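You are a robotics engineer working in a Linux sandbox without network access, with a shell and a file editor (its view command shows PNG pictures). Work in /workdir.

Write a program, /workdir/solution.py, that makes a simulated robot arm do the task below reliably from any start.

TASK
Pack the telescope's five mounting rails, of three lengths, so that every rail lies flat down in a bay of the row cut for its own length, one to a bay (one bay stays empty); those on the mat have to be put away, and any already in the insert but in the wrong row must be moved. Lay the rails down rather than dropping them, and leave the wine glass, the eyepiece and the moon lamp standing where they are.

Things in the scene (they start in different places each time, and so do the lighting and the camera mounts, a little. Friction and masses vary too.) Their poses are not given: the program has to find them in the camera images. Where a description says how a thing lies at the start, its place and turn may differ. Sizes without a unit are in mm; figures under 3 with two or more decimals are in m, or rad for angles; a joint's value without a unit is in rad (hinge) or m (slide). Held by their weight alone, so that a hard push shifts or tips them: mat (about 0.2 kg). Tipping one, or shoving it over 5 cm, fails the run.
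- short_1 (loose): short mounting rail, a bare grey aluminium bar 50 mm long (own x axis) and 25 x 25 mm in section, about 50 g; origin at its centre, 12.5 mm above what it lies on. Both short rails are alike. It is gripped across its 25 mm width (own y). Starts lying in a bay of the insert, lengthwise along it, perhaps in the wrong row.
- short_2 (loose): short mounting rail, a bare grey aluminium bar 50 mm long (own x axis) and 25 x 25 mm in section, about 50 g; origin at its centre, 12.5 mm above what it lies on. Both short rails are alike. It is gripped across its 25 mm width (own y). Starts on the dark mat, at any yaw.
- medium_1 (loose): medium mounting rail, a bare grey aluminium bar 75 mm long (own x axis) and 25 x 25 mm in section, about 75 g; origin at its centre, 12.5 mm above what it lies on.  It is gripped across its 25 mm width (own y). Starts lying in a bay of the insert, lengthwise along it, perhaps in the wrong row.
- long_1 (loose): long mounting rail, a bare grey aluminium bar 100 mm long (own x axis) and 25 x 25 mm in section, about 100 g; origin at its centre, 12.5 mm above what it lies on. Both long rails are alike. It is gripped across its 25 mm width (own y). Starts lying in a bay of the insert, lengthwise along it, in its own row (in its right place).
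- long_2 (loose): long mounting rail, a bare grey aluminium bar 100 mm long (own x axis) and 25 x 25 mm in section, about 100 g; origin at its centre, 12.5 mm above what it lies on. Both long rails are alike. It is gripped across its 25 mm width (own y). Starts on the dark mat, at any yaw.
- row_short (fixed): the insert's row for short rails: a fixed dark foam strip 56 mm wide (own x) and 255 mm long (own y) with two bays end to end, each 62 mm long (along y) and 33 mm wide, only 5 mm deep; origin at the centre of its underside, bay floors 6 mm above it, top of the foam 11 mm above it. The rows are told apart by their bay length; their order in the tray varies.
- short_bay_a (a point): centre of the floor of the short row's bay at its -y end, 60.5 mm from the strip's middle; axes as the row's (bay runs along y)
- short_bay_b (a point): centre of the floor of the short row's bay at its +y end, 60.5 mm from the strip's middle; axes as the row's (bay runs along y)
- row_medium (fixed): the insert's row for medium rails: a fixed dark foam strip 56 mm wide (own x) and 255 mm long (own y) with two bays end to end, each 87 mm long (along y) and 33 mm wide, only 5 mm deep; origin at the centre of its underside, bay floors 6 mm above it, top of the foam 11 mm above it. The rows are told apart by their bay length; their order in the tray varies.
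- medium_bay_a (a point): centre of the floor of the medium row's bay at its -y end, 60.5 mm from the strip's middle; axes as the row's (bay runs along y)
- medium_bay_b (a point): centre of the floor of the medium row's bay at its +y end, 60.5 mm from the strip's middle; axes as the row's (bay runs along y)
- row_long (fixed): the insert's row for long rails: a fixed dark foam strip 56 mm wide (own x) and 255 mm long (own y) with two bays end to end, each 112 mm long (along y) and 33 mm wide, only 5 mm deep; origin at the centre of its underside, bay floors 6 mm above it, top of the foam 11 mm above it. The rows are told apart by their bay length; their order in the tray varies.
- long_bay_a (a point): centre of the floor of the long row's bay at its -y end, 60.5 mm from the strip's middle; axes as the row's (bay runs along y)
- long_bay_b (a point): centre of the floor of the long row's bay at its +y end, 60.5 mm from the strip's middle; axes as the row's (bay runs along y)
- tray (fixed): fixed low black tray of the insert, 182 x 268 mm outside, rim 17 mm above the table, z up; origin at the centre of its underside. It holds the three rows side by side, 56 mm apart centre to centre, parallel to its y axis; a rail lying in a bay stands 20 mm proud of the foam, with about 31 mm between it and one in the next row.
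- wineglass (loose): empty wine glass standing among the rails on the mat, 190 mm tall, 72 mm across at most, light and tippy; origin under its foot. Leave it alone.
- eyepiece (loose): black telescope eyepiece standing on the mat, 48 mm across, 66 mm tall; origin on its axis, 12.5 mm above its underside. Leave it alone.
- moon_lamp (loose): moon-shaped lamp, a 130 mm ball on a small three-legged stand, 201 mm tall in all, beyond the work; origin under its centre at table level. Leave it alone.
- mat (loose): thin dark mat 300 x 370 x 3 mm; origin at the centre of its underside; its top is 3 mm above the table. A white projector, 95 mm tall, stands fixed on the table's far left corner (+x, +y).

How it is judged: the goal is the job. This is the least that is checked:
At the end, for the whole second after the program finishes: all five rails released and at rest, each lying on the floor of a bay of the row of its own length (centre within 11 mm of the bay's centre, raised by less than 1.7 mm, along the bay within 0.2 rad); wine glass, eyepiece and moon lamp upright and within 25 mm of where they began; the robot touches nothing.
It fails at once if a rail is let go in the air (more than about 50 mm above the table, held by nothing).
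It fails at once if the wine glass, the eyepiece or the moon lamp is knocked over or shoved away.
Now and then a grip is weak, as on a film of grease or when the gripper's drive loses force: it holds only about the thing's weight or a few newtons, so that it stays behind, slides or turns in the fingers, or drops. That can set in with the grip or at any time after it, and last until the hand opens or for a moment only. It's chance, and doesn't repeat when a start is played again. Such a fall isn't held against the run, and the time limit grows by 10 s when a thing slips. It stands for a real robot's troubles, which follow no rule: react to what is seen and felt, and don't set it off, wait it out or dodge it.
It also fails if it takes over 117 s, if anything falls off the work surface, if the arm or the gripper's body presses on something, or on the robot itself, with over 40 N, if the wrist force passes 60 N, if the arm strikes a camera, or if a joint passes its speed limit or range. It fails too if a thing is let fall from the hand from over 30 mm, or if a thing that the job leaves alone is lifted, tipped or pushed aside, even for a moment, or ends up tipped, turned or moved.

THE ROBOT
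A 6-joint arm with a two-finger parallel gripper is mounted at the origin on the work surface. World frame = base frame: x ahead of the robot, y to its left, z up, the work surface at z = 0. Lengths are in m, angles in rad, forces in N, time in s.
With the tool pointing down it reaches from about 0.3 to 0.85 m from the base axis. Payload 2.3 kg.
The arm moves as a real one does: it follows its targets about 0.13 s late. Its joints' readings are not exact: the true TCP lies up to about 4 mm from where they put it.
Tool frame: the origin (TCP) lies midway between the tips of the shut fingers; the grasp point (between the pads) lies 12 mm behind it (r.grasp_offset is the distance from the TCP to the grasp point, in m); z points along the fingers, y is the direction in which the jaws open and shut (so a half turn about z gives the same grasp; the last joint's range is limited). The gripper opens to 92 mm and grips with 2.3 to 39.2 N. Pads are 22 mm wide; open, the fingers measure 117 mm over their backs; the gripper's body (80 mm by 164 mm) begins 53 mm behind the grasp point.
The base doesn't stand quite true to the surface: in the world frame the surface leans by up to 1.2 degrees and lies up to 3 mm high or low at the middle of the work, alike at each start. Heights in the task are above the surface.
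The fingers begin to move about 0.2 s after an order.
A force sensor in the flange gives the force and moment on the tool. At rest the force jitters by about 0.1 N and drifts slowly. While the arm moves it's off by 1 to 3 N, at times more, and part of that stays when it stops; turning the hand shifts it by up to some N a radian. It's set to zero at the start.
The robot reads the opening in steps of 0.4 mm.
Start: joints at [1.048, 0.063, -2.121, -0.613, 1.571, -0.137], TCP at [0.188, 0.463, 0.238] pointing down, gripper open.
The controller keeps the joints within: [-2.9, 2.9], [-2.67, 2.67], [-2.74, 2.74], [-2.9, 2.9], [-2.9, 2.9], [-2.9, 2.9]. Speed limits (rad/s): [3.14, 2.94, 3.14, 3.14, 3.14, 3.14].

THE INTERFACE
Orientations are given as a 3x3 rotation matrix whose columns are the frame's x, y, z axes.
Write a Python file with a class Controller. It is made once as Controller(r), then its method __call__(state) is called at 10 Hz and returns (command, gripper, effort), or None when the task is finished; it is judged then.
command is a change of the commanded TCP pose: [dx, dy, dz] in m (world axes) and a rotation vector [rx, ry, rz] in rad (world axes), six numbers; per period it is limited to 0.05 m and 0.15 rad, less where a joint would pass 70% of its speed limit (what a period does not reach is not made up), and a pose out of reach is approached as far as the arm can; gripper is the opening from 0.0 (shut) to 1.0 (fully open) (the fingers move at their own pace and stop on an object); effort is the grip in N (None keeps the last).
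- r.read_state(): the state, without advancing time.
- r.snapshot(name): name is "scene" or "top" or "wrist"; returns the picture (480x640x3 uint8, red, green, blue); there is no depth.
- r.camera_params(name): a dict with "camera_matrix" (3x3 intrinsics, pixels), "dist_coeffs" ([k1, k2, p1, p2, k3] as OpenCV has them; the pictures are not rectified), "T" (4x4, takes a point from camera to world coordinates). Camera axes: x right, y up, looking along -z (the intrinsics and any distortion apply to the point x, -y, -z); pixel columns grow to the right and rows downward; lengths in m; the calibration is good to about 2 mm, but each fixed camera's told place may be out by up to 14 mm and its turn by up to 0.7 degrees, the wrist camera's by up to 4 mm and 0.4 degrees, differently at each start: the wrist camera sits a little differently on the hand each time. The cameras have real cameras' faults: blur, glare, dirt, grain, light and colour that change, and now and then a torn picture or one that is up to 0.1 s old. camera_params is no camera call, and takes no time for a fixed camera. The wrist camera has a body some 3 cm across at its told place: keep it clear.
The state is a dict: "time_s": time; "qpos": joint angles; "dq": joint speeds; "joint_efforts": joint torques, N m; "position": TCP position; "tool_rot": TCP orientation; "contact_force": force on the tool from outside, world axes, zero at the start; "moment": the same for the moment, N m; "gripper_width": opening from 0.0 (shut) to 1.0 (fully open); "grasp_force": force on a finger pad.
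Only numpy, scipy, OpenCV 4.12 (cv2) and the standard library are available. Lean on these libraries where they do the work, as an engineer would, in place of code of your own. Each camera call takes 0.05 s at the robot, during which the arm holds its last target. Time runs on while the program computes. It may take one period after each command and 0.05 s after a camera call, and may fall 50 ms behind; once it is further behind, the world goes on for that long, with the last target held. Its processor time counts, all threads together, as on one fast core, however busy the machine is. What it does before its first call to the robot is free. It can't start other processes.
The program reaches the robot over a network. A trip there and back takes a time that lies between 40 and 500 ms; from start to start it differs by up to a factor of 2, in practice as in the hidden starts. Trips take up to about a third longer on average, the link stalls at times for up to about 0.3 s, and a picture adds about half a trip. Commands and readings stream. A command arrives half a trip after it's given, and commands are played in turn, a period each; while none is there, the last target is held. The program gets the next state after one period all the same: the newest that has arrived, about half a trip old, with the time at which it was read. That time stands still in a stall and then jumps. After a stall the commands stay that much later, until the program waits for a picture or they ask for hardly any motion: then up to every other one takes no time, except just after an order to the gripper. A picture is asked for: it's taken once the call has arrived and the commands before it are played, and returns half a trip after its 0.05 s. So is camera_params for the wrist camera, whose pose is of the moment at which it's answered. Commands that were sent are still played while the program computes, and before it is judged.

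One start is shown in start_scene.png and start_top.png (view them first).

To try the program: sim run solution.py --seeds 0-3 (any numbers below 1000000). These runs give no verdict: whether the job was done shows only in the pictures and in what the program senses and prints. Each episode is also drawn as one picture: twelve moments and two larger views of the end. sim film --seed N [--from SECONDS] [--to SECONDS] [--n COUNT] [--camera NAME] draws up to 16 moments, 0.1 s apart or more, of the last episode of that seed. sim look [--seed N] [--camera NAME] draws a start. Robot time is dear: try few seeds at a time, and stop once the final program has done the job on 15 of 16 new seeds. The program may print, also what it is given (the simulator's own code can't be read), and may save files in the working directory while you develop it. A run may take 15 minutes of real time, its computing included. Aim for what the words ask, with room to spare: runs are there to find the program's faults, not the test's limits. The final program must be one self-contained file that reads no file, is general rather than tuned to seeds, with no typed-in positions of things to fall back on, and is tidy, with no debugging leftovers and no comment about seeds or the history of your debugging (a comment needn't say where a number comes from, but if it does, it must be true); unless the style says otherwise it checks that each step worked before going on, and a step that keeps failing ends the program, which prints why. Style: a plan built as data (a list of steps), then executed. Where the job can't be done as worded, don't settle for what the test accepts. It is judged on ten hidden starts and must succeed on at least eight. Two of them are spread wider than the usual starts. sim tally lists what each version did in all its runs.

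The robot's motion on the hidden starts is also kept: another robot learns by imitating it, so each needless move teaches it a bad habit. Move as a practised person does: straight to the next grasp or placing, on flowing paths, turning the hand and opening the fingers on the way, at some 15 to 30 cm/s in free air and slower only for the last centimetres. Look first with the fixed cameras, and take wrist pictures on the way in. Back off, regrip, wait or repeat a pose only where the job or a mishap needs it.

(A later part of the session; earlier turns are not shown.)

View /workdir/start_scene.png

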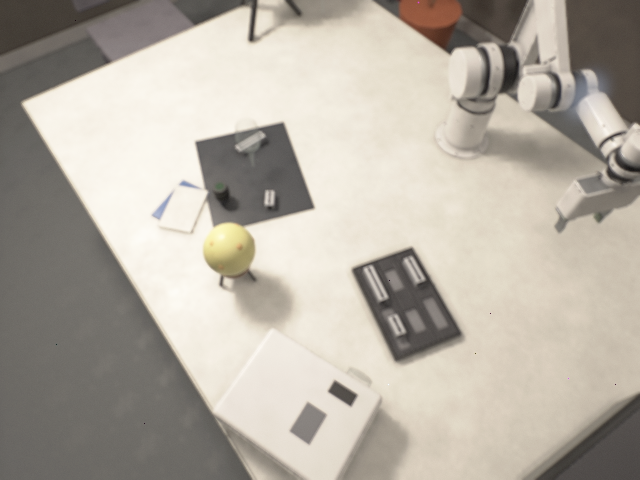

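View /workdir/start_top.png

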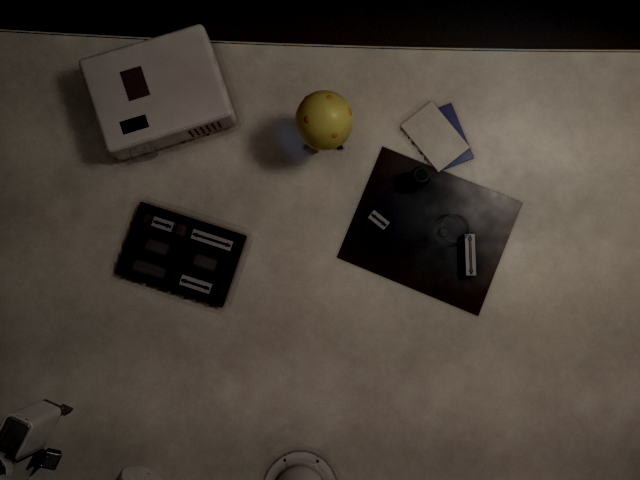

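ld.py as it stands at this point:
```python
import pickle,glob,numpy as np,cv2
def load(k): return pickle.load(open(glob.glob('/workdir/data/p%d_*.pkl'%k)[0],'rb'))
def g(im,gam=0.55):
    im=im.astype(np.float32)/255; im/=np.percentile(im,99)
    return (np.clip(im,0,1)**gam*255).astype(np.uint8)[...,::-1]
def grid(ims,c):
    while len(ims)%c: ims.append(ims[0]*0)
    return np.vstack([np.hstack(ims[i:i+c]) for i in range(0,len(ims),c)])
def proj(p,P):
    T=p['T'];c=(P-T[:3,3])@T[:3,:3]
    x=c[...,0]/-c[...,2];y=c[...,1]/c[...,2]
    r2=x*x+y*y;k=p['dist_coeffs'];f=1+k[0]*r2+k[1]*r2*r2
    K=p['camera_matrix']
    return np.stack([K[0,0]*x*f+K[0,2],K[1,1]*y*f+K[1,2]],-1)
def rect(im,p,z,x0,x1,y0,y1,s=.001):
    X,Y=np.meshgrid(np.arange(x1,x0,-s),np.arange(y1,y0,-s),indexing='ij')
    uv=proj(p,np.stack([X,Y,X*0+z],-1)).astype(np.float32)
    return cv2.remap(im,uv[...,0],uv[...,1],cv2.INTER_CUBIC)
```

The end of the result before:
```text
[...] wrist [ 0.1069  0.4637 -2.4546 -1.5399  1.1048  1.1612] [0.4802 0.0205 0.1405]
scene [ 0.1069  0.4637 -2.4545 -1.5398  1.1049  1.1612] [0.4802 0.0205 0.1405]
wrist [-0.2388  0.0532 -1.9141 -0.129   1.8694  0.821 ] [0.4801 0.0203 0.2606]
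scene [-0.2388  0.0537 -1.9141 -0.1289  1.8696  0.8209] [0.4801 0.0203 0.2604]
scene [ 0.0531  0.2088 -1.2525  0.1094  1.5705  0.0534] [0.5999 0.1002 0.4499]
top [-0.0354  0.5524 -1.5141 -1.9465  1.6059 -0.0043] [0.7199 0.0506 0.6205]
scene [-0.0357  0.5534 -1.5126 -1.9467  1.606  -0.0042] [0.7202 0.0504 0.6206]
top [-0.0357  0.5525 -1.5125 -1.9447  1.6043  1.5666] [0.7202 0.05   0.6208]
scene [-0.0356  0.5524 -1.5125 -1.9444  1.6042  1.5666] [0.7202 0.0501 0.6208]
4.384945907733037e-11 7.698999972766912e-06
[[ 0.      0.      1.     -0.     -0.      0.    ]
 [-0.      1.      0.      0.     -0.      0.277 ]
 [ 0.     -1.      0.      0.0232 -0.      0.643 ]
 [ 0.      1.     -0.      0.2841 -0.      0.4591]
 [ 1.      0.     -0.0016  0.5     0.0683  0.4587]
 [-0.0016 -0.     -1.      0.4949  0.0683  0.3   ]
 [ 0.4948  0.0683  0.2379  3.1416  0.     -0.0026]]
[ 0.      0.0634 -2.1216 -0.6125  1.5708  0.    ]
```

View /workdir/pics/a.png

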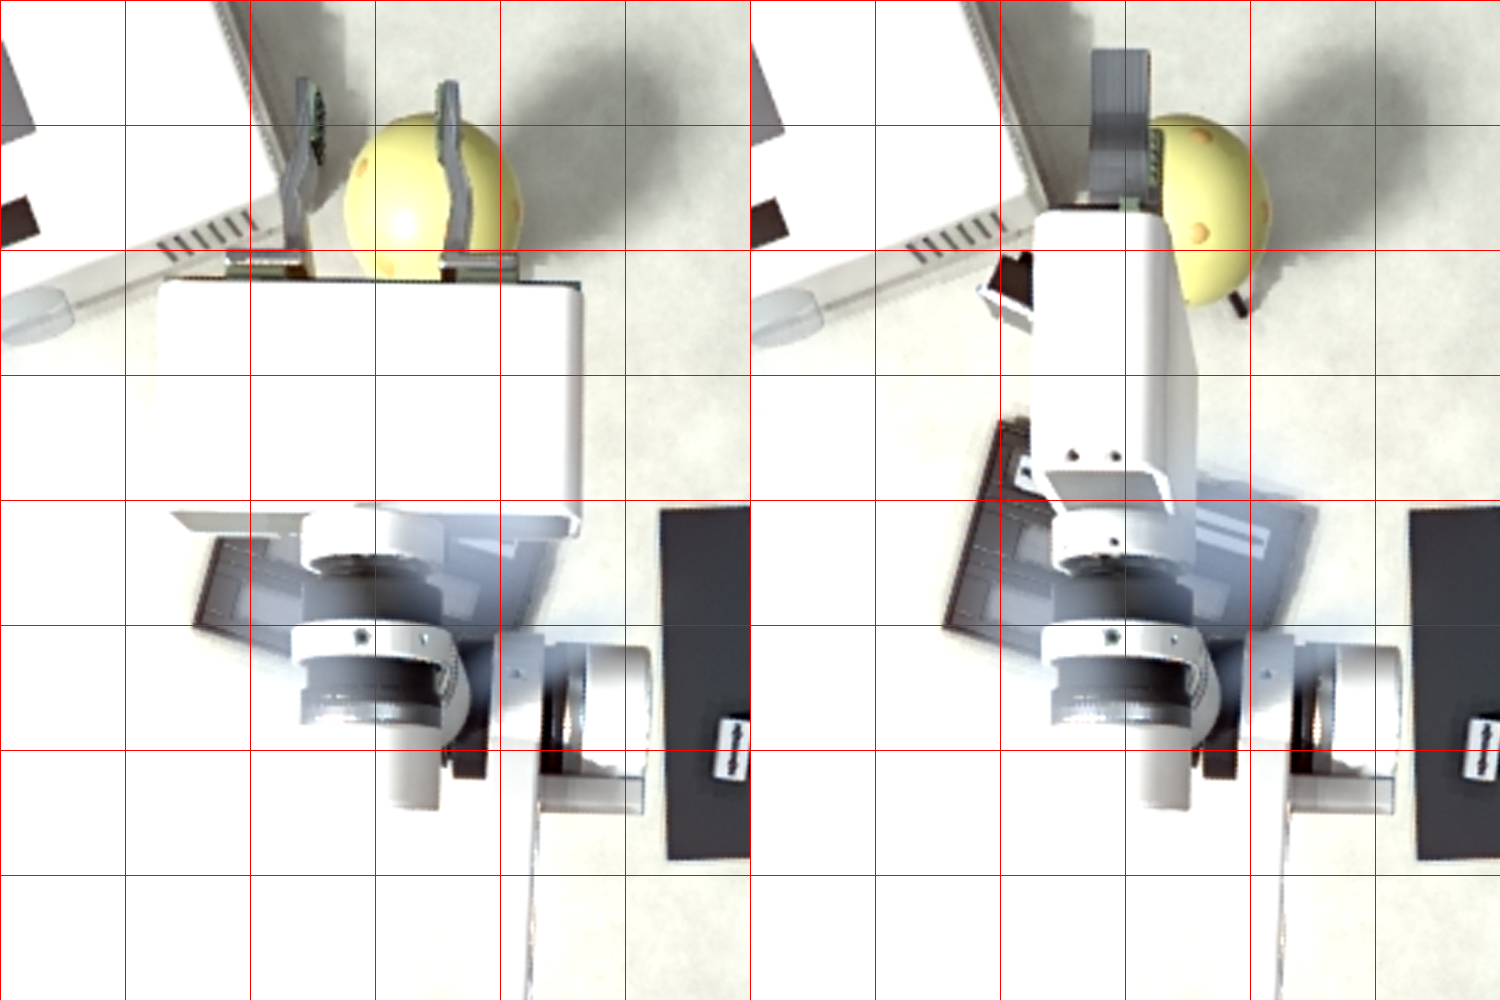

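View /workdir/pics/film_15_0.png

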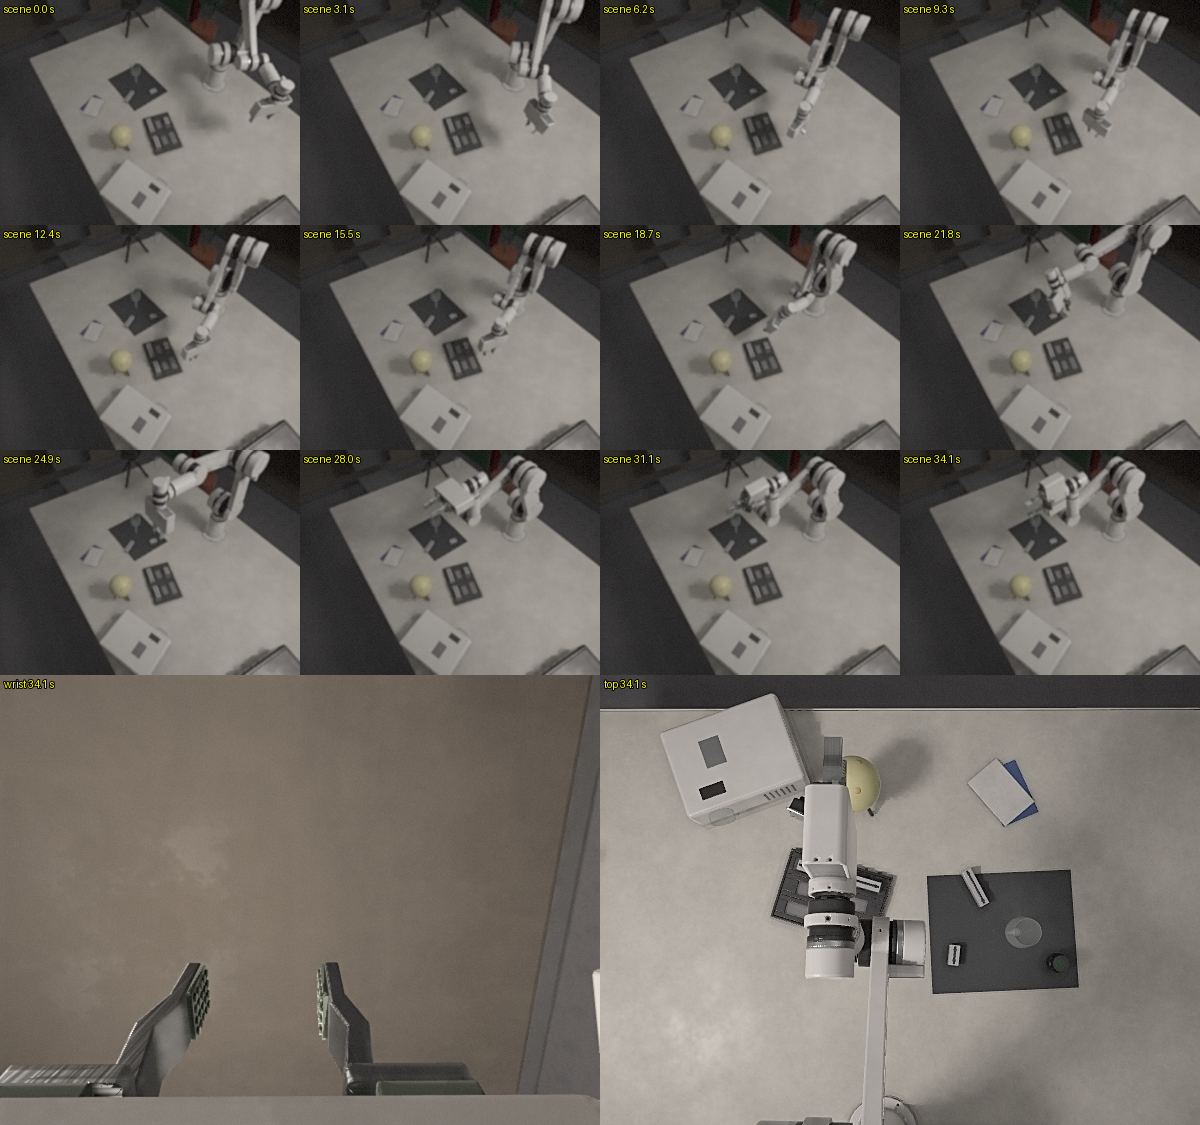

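```bash
cd /workdir; python3 -c "
from ld import *
log,pics,par,st0=pickle.load(open('data/probe2.pkl','rb'))
W=[p for p in pics if p[0]=='wrist']
z=lambda im,x,y,w,h,k: cv2.resize(im[y:y+h,x:x+w,::-1],None,fx=k,fy=k,interpolation=cv2.INTER_CUBIC)
a=z(W[5][1],400,50,150,120,5);b=z(W[5][1],0,200,187,150,4)[:600,:750];b=cv2.resize(b,(750,600))
c=z(W[3][1],340,0,300,240,2.5);d=z(W[3][1],490,200,150,120,5)
e=z(W[0][1],20,290,187,150,4);f=z(W[0][1],370,290,187,150,4)
cv2.imwrite('pics/a.png',grid([a,b,c,d,cv2.resize(e,(750,600)),cv2.resize(f,(750,600))],2))
D=[load(k) for k in range(14)]
cv2.imwrite('pics/b.png',grid([d['wrist'][0][270:,:,::-1] for d in D],3))
"
```

View /workdir/pics/a.png

View /workdir/pics/b.png

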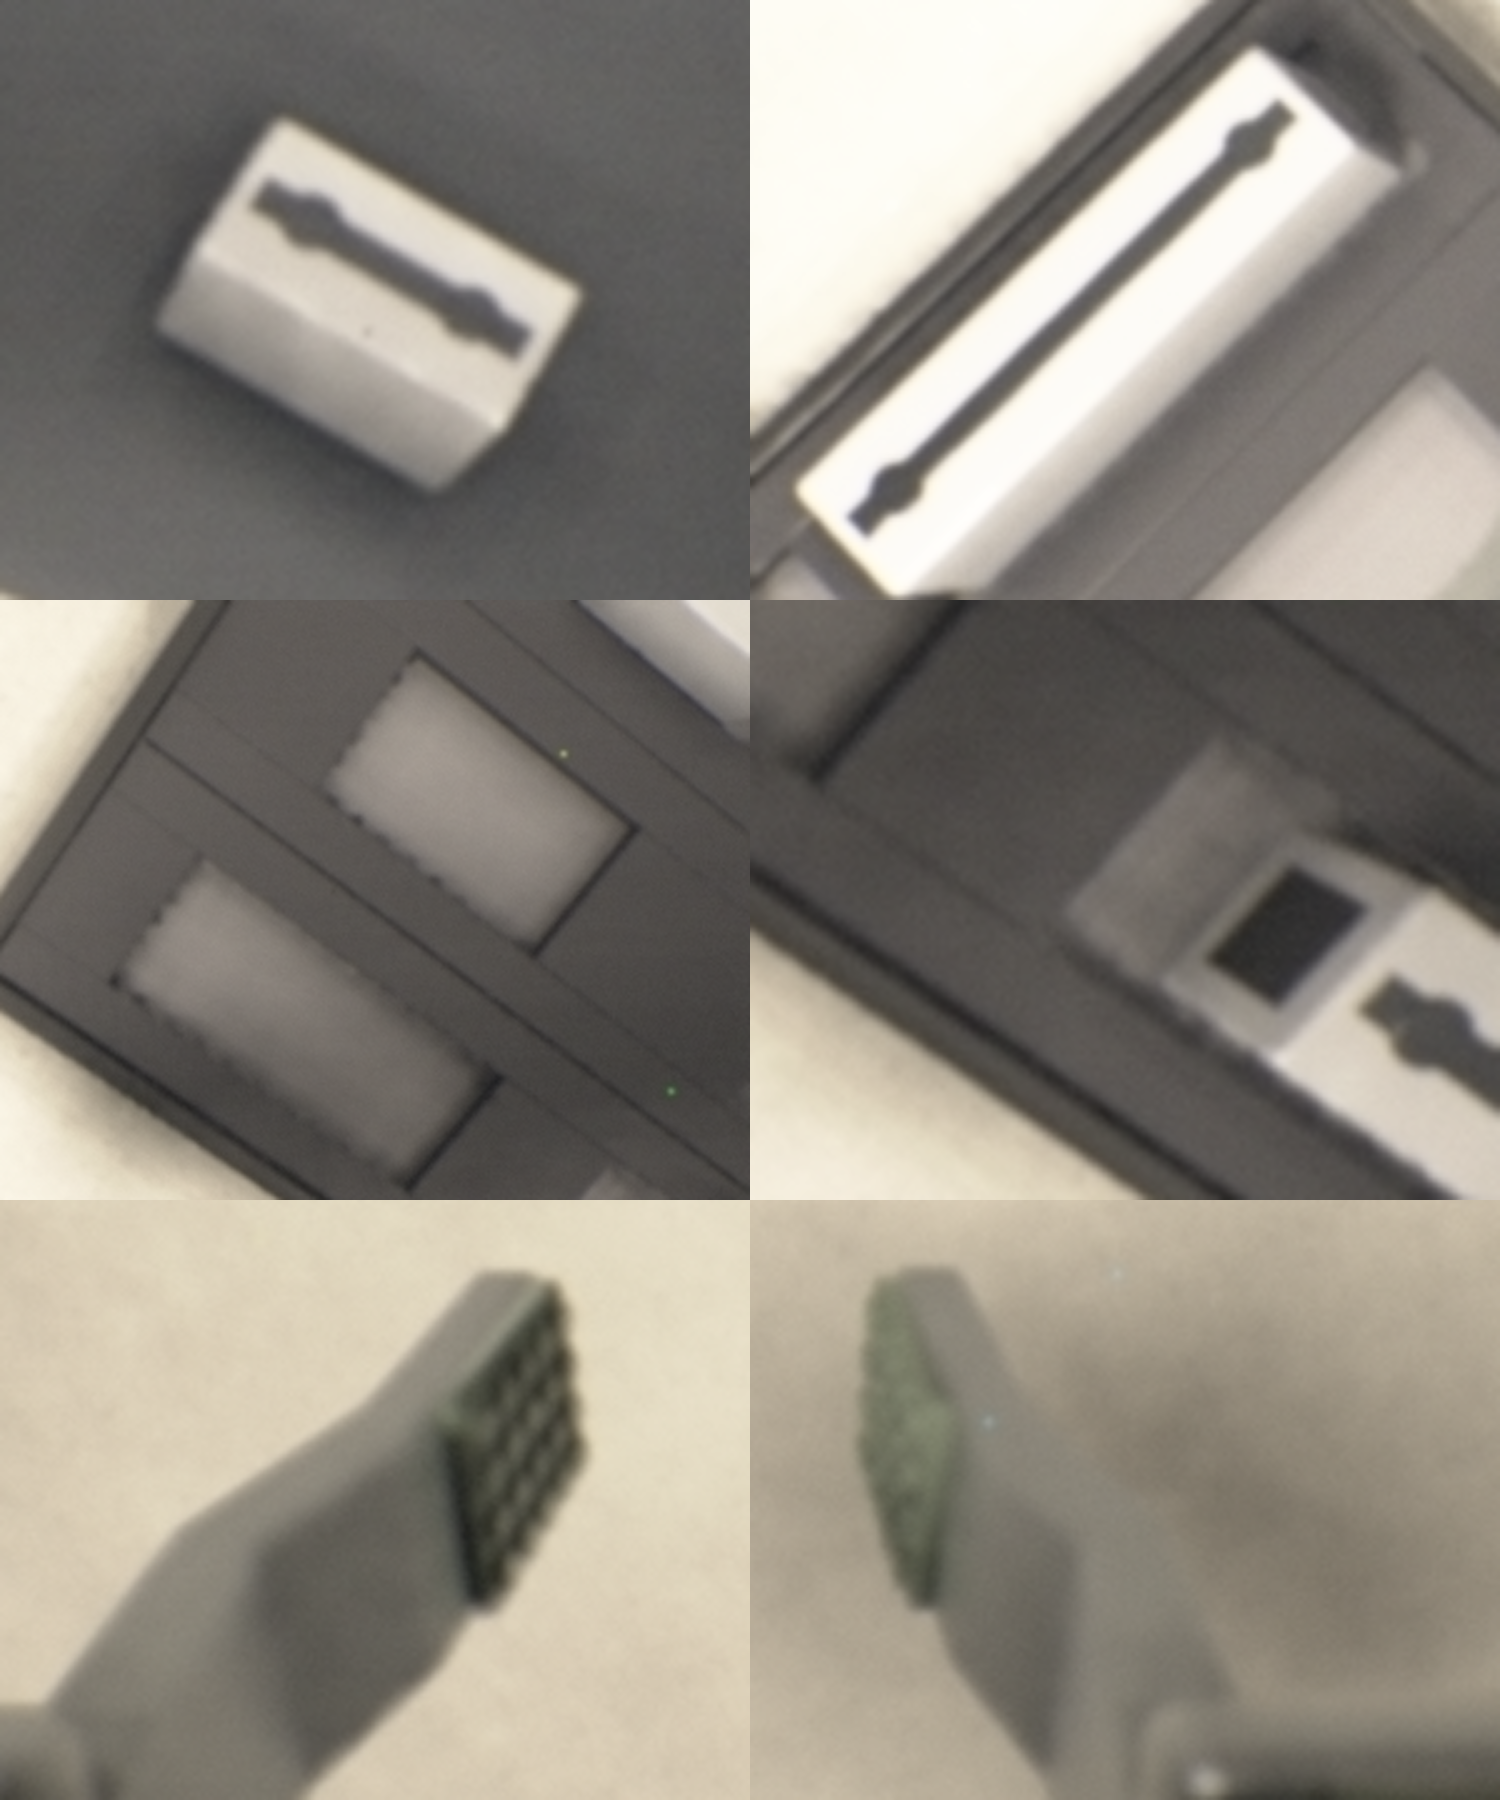

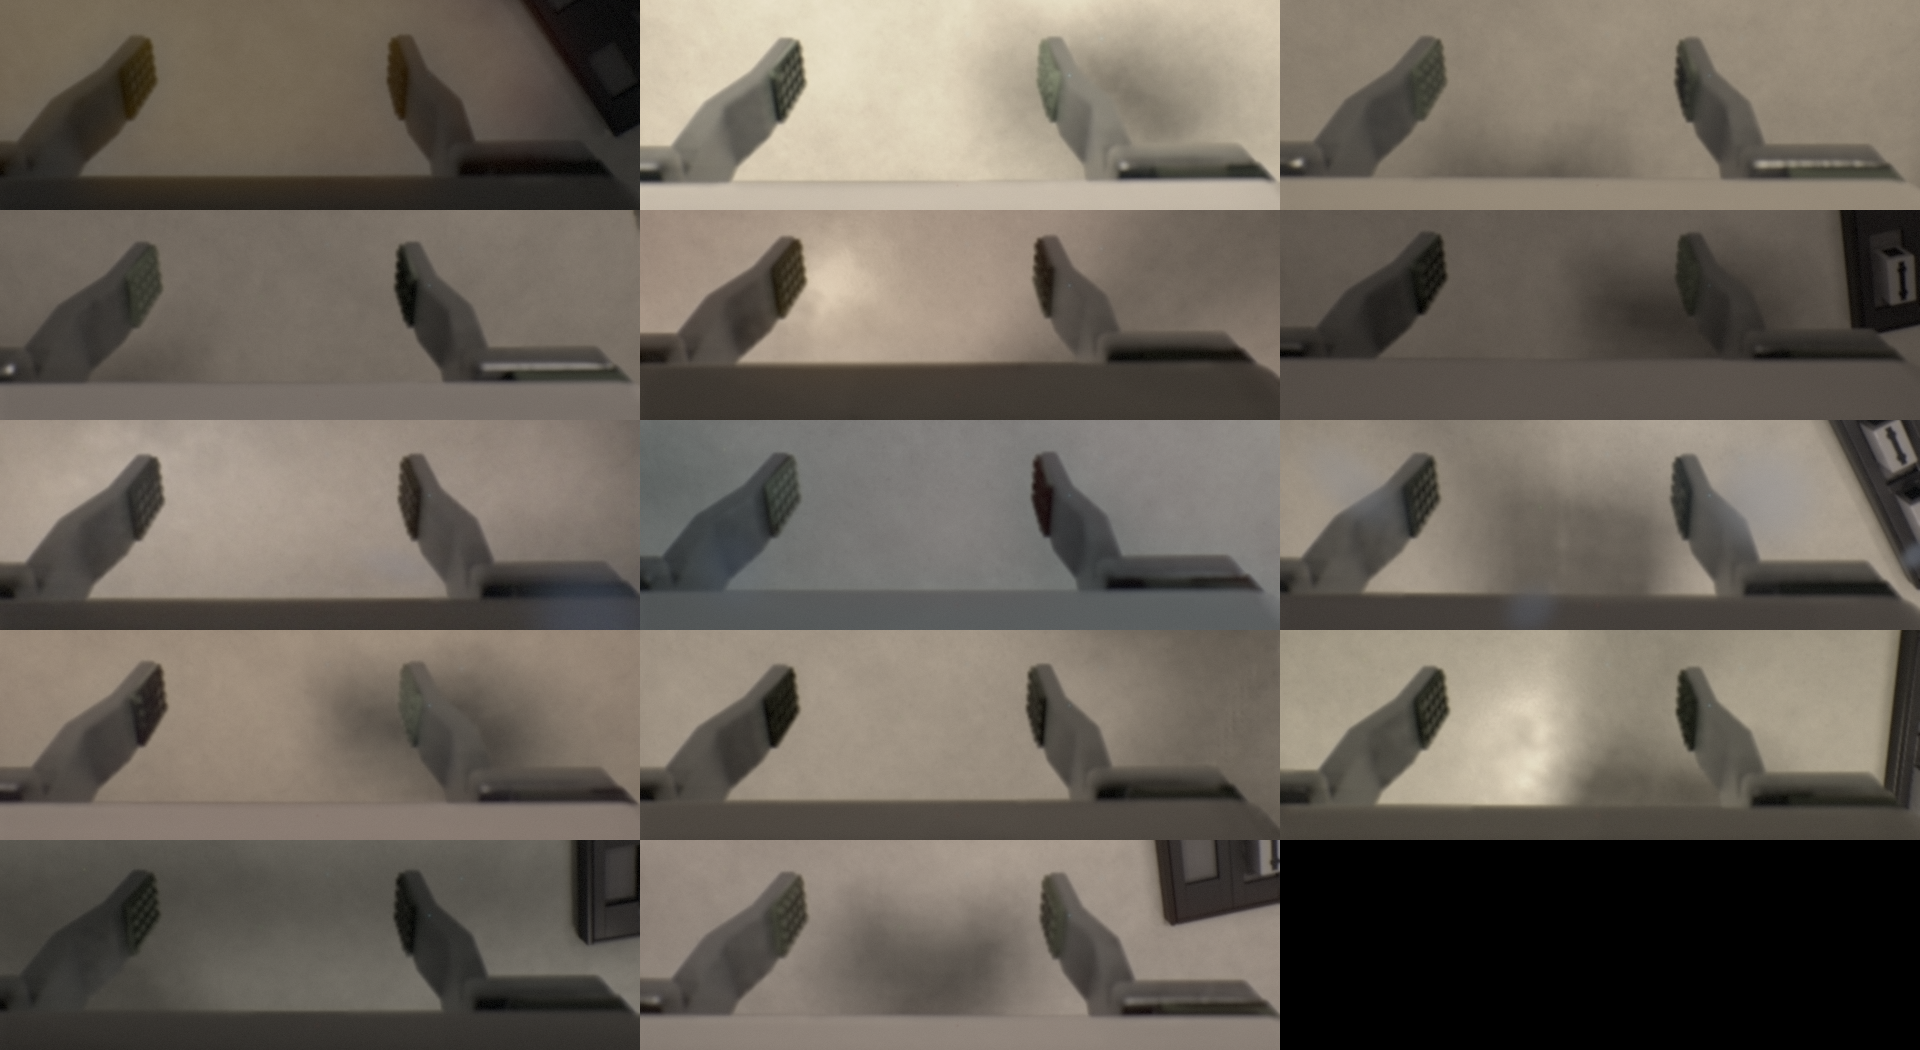

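```bash
cd /workdir; cat > v1.py <<'E'
import itertools
from dataclasses import dataclass, field

import cv2
import numpy as np
from scipy.interpolate import BSpline
from scipy.ndimage import maximum_filter
from scipy.optimize import least_squares
from scipy.spatial.transform import Rotation

cv2.setNumThreads(1)

# ---------------------------------------------------------------- the things (m)

SECTION = 0.025
SHORT, MEDIUM, LONG = 0.050, 0.075, 0.100
RAILS = (SHORT, SHORT, MEDIUM, LONG, LONG)
NAMES = {SHORT: "short", MEDIUM: "medium", LONG: "long"}
SLOT_HALF, SLOT_INSET = 0.0025, 0.004        # dark slot in a rail's top face
HOLE_RADIUS, HOLE_INSET = 0.0042, 0.012      # screw holes in that slot
TRAY_HALF, TRAY_RIM = (0.091, 0.134), 0.017
ROW_PITCH, BAY_OFFSET, BAY_WIDTH, BAY_SPARE = 0.056, 0.0605, 0.033, 0.012
BAY_FLOOR, FOAM_TOP = 0.006, 0.011
MAT_HALF, MAT_TOP = (0.150, 0.185), 0.003
LAMP_RADIUS, LAMP_CENTRE = 0.065, 0.136
WORK_X, WORK_Y = (0.15, 0.95), (-0.68, 0.68)  # the part of the table that is searched


# ---------------------------------------------------------------- geometry

def frame(position, rotvec=(0.0, 0.0, 0.0)):
    T = np.eye(4)
    T[:3, :3] = Rotation.from_rotvec(rotvec).as_matrix()
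    T[:3, 3] = position
    return T


def apply(T, points):
    return np.asarray(points) @ T[:3, :3].T + T[:3, 3]


def local(T, points):
    return (np.asarray(points) - T[:3, 3]) @ T[:3, :3]


def heading(T):
    return np.arctan2(T[1, 0], T[0, 0])


def wrap(angle, period=2 * np.pi):
    return (angle + period / 2) % period - period / 2


def corners(centre, half):
    return np.add(centre, np.array(list(itertools.product((-1, 1), repeat=3))) * half)


def rail_half(length):
    return np.array([length, SECTION, SECTION]) / 2


# ---------------------------------------------------------------- pictures

class View:
    """A picture together with the camera that took it."""

    def __init__(self, rgb, params, T=None):
        self.rgb = rgb.astype(np.float32)
        self.gray = cv2.GaussianBlur(self.rgb.mean(axis=2), (0, 0), 0.7)
        self.K, self.dist = params["camera_matrix"], params["dist_coeffs"]
        self.T = params["T"] if T is None else T
        self.hidden = np.zeros(self.gray.shape, np.uint8)

    def project(self, points):
        c = local(self.T, points)
        xy = c[..., :2] * (1, -1) / np.maximum(-c[..., 2:], 0.01)
        r2 = np.minimum((xy ** 2).sum(axis=-1, keepdims=True), 2.0)
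        xy = xy * (1 + r2 * (self.dist[0] + r2 * (self.dist[1] + r2 * self.dist[4])))
        return xy * (self.K[0, 0], self.K[1, 1]) + self.K[:2, 2]

    def sample(self, uv, image=None):
        image = self.gray if image is None else image
        return cv2.remap(image, uv.astype(np.float32), None, cv2.INTER_LINEAR, borderMode=cv2.BORDER_REPLICATE)

    def plan_view(self, T, half, step, image=None):
        """The picture resampled on the xy plane of T (rows along x), and each cell's world point."""
        x, y = (np.arange(-round(h / step), round(h / step) + 1) * step for h in half)
        points = T[:3, 3] + x[:, None, None] * T[:3, 0] + y[None, :, None] * T[:3, 1]
        return self.sample(self.project(points), image), points

    def hide(self, solids, margin=4):
        """Mark convex solids, given by their corners, as covering the picture."""
        self.hidden[:] = 0
        for solid in solids:
            hull = cv2.convexHull(np.round(self.project(solid)).astype(np.int32))
            cv2.fillConvexPoly(self.hidden, hull, 1)
            cv2.polylines(self.hidden, [hull], True, 1, 2 * margin)

    def sees(self, uv):
        inside = ((uv > 4) & (uv < np.array(self.gray.shape[::-1]) - 5)).all(axis=-1)
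        u, v = (np.where(inside, uv[..., i], 0).astype(int) for i in (0, 1))
        return inside & (self.hidden[v, u] == 0)


# An outline is an array of edge elements [point, tangent] with the brighter side on their left.

def outline(segments, step, trim=0.0015):
    elements = []
    for a, b in np.asarray(segments, float):
        length = np.linalg.norm(b - a)
        tangent = (b - a) / length
        for s in np.linspace(trim, length - trim, max(2, round(length / step))):
            elements.append((a + s * tangent, tangent))
    return np.array(elements)


def rectangle(centre, half, eye, z_near, z_far):
    """Counter-clockwise sides; those that face the eye lie at z_near (None leaves them out)."""
    ring = centre + np.array([(1, -1), (1, 1), (-1, 1), (-1, -1)]) * half
    sides = []
    for a, b in zip(ring, np.roll(ring, -1, axis=0)):
        faces_eye = (eye[:2] - a) @ (b - a)[::-1].dot(np.diag((1, -1))) > 0
        z = z_near if faces_eye else z_far
        sides.append([(*a, z), (*b, z)])
    return np.array(sides)


def bay_centre(row, end):
    return np.array([(row - 1) * ROW_PITCH, end * BAY_OFFSET])


def bays_outline(rows, eye):
    return outline(np.concatenate([
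        rectangle(bay_centre(row, end), np.array([BAY_WIDTH, length + BAY_SPARE]) / 2, eye, FOAM_TOP, BAY_FLOOR)
        for row, length in enumerate(rows) for end in (-1, 1)]), 0.006, 0.003)


def tray_outline(rows, eye):
    border = outline(rectangle(np.zeros(2), TRAY_HALF, eye, 0.0, TRAY_RIM)[:, ::-1], 0.008, 0.005)
    return np.concatenate([border, bays_outline(rows, eye)]) if rows else border


def rail_outline(length, eye):
    h = SECTION / 2
    sides = rectangle(np.zeros(2), (length / 2, h), eye, h, h)
    shown = [0, 2] + [i for i, s in ((1, 1), (3, -1)) if s * eye[1] - h < 0.05 * eye[2]]
    x, end = length / 2 - HOLE_INSET - HOLE_RADIUS, length / 2 - SLOT_INSET
    slot = [[(-s * x, s * SLOT_HALF, h), (s * x, s * SLOT_HALF, h)] for s in (-1, 1)]
    tips = [[(s * end, s * SLOT_HALF, h), (s * end, -s * SLOT_HALF, h)] for s in (-1, 1)]
    holes = [((s * (length / 2 - HOLE_INSET) + HOLE_RADIUS * np.cos(a), HOLE_RADIUS * np.sin(a), h),
              (np.sin(a), -np.cos(a), 0)) for s in (-1, 1) for a in np.radians([55, 90, 125, 235, 270, 305])]
    return np.concatenate([outline(sides[shown], 0.003), outline(slot, 0.003), outline(tips, 0.001), holes])


def edges_in_picture(view, pose, edges):
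    """Pixels of the edge elements and the unit normals that point to their bright side."""
    uv = view.project(apply(pose, edges[:, 0]))
    along = view.project(apply(pose, edges[:, 0] + 0.0005 * edges[:, 1])) - uv
    along /= np.linalg.norm(along, axis=1, keepdims=True)
    return uv, np.stack([along[:, 1], -along[:, 0]], axis=1)


def contrast(view, uv, normal):
    """How clearly the picture steps up along the normal, from -1 to 1."""
    bright, dark = view.sample(uv + 1.5 * normal), view.sample(uv - 1.5 * normal)
    step = bright - dark
    return step / (np.abs(step) + 2.0 + 0.05 * (bright + dark))


def slide_to_edges(view, pose, edges, reach, step):
    """Shift the pose in its own xy plane to where its outline matches best; also the match."""
    uv, normal = edges_in_picture(view, pose, edges)
    ticks = np.arange(-round(reach / step), round(reach / step) + 1) * step
    shifts = np.array([(x, y, 0.0) for x in ticks for y in ticks])
    slopes = [(view.project(apply(pose, edges[:, 0] + 0.001 * axis)) - uv) / 0.001 for axis in np.eye(3)[:2]]
    moved = uv + shifts[:, 0, None, None] * slopes[0] + shifts[:, 1, None, None] * slopes[1]
    seen = view.sees(moved)
    scores = (contrast(view, moved, normal) * seen).sum(axis=1) / np.maximum(seen.sum(axis=1), 0.4 * len(edges))
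    return pose @ frame(shifts[scores.argmax()]), scores.max()


def fit_edges(view, start, edges, spread, reaches=(6, 3, 2)):
    """Refine a pose on the picture's edges; spread is its prior uncertainty (3 shifts, 3 turns).
    Returns the pose and the share of the visible outline that the picture confirms."""
    spread, x, pose = np.asarray(spread), np.zeros(6), start

    def pose_of(x):
        return start @ frame(*np.split(x * spread, 2))

    for reach in reaches:
        uv, normal = edges_in_picture(view, pose, edges)
        offsets = np.arange(-reach - 0.5, reach + 0.6, 0.5)
        line = uv[:, None] + offsets[:, None] * normal[:, None]
        slope = view.sample(line + 0.75 * normal[:, None]) - view.sample(line - 0.75 * normal[:, None])
        peak = 1 + (slope * (1 - 0.5 * (offsets / reach) ** 2))[:, 1:-1].argmax(axis=1)
        before, at, after = (slope[np.arange(len(uv)), peak + i] for i in (-1, 0, 1))
        shift = offsets[peak] + np.clip(0.25 * (after - before) / np.maximum(2 * at - before - after, 1e-3), -0.5, 0.5)
        found = uv + shift[:, None] * normal
        weight = np.maximum(contrast(view, found[None], normal)[0], 0) * view.sees(uv)

        def misfit(x):
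            return ((view.project(apply(pose_of(x), edges[:, 0])) - found) * normal).sum(axis=1)

        for _ in range(3):
            r = misfit(x)
            J = np.stack([(misfit(x + 0.01 * e) - r) / 0.01 for e in np.eye(6)], axis=1)
            w = weight / (1 + (r / (0.3 * reach)) ** 2)
            x = x - np.linalg.solve(J.T @ (w[:, None] * J) + np.eye(6), J.T @ (w * r) + x)
        pose = pose_of(x)
    confirmed = (np.abs(misfit(x)) < 1.2) & (weight > 0.2)
    return pose, confirmed.sum() / max(view.sees(uv).sum(), 0.3 * len(edges))
E
cat > t1.py <<'E'
from v1 import *
import ld,pickle
np.set_printoptions(precision=4,suppress=True,linewidth=200)
log,pics,par,st0=pickle.load(open('data/probe2.pkl','rb'))
def tool(s):
    T=np.eye(4);T[:3,:3]=s['tool_rot'];T[:3,3]=s['position'];return T
HE=np.linalg.inv(tool(st0))@par['wrist']['T']
W=[View(p[1],par['wrist'],tool(p[2])@HE) for p in pics if p[0]=='wrist']
def draw(view,items,k=2):
    im=cv2.resize(ld.g(view.rgb,.7),None,fx=k,fy=k,interpolation=cv2.INTER_CUBIC)
    for pose,e in items:
        uv,n=edges_in_picture(view,pose,e)
        for u,m,s in zip(uv,n,view.sees(uv)):
            if s:
                a=(u+.5)*k-.5
                cv2.line(im,tuple(np.round(a).astype(int)),tuple(np.round(a+m*4).astype(int)),(0,255,0));cv2.circle(im,tuple(np.round(a).astype(int)),1,(0,0,255),-1)
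    return im
if __name__=='__main__':
  rows=(MEDIUM,SHORT,LONG);o=[]
  for v in W[2:]:
    T=frame((.565,.125,0),(0,0,-.31));v.hidden[300:]=1
    e=tray_outline(rows,local(T,v.T[:3,3]))
    T,s=slide_to_edges(v,T,e,.03,.0015)
    T,q=fit_edges(v,T,e,[.01,.01,.01,.02,.02,.04],(10,6,3,2))
    print(s,q,T[:3,3],T[:3,2],heading(T));o.append(draw(v,[(T,e)],1.5))
  cv2.imwrite('pics/a.png',ld.grid(o,2))
E
python3 t1.py
```

View /workdir/pics/a.png

```text
0.33080964115078887 0.6983240223463688 [ 0.5822  0.1296 -0.0011] [-0.0335  0.0124  0.9994] -0.29733721884086506
0.42574136616797414 0.6590909090909091 [0.5822 0.1275 0.0018] [-0.0014 -0.0077  1.    ] -0.2869419837756053
0.05550573658010812 0.10242085661080075 [0.5827 0.1308 0.0004] [0.0012 0.0002 1.    ] -0.2885397708063125
0.19944758388583217 0.45623836126629425 [ 0.5936  0.1172 -0.0095] [ 0.0141 -0.0011  0.9999] -0.2833674164092695
0.42022383840460525 0.5153374233128835 [ 0.5843  0.1328 -0.0035] [0.0075 0.0051 1.    ] -0.27759551438833874
```

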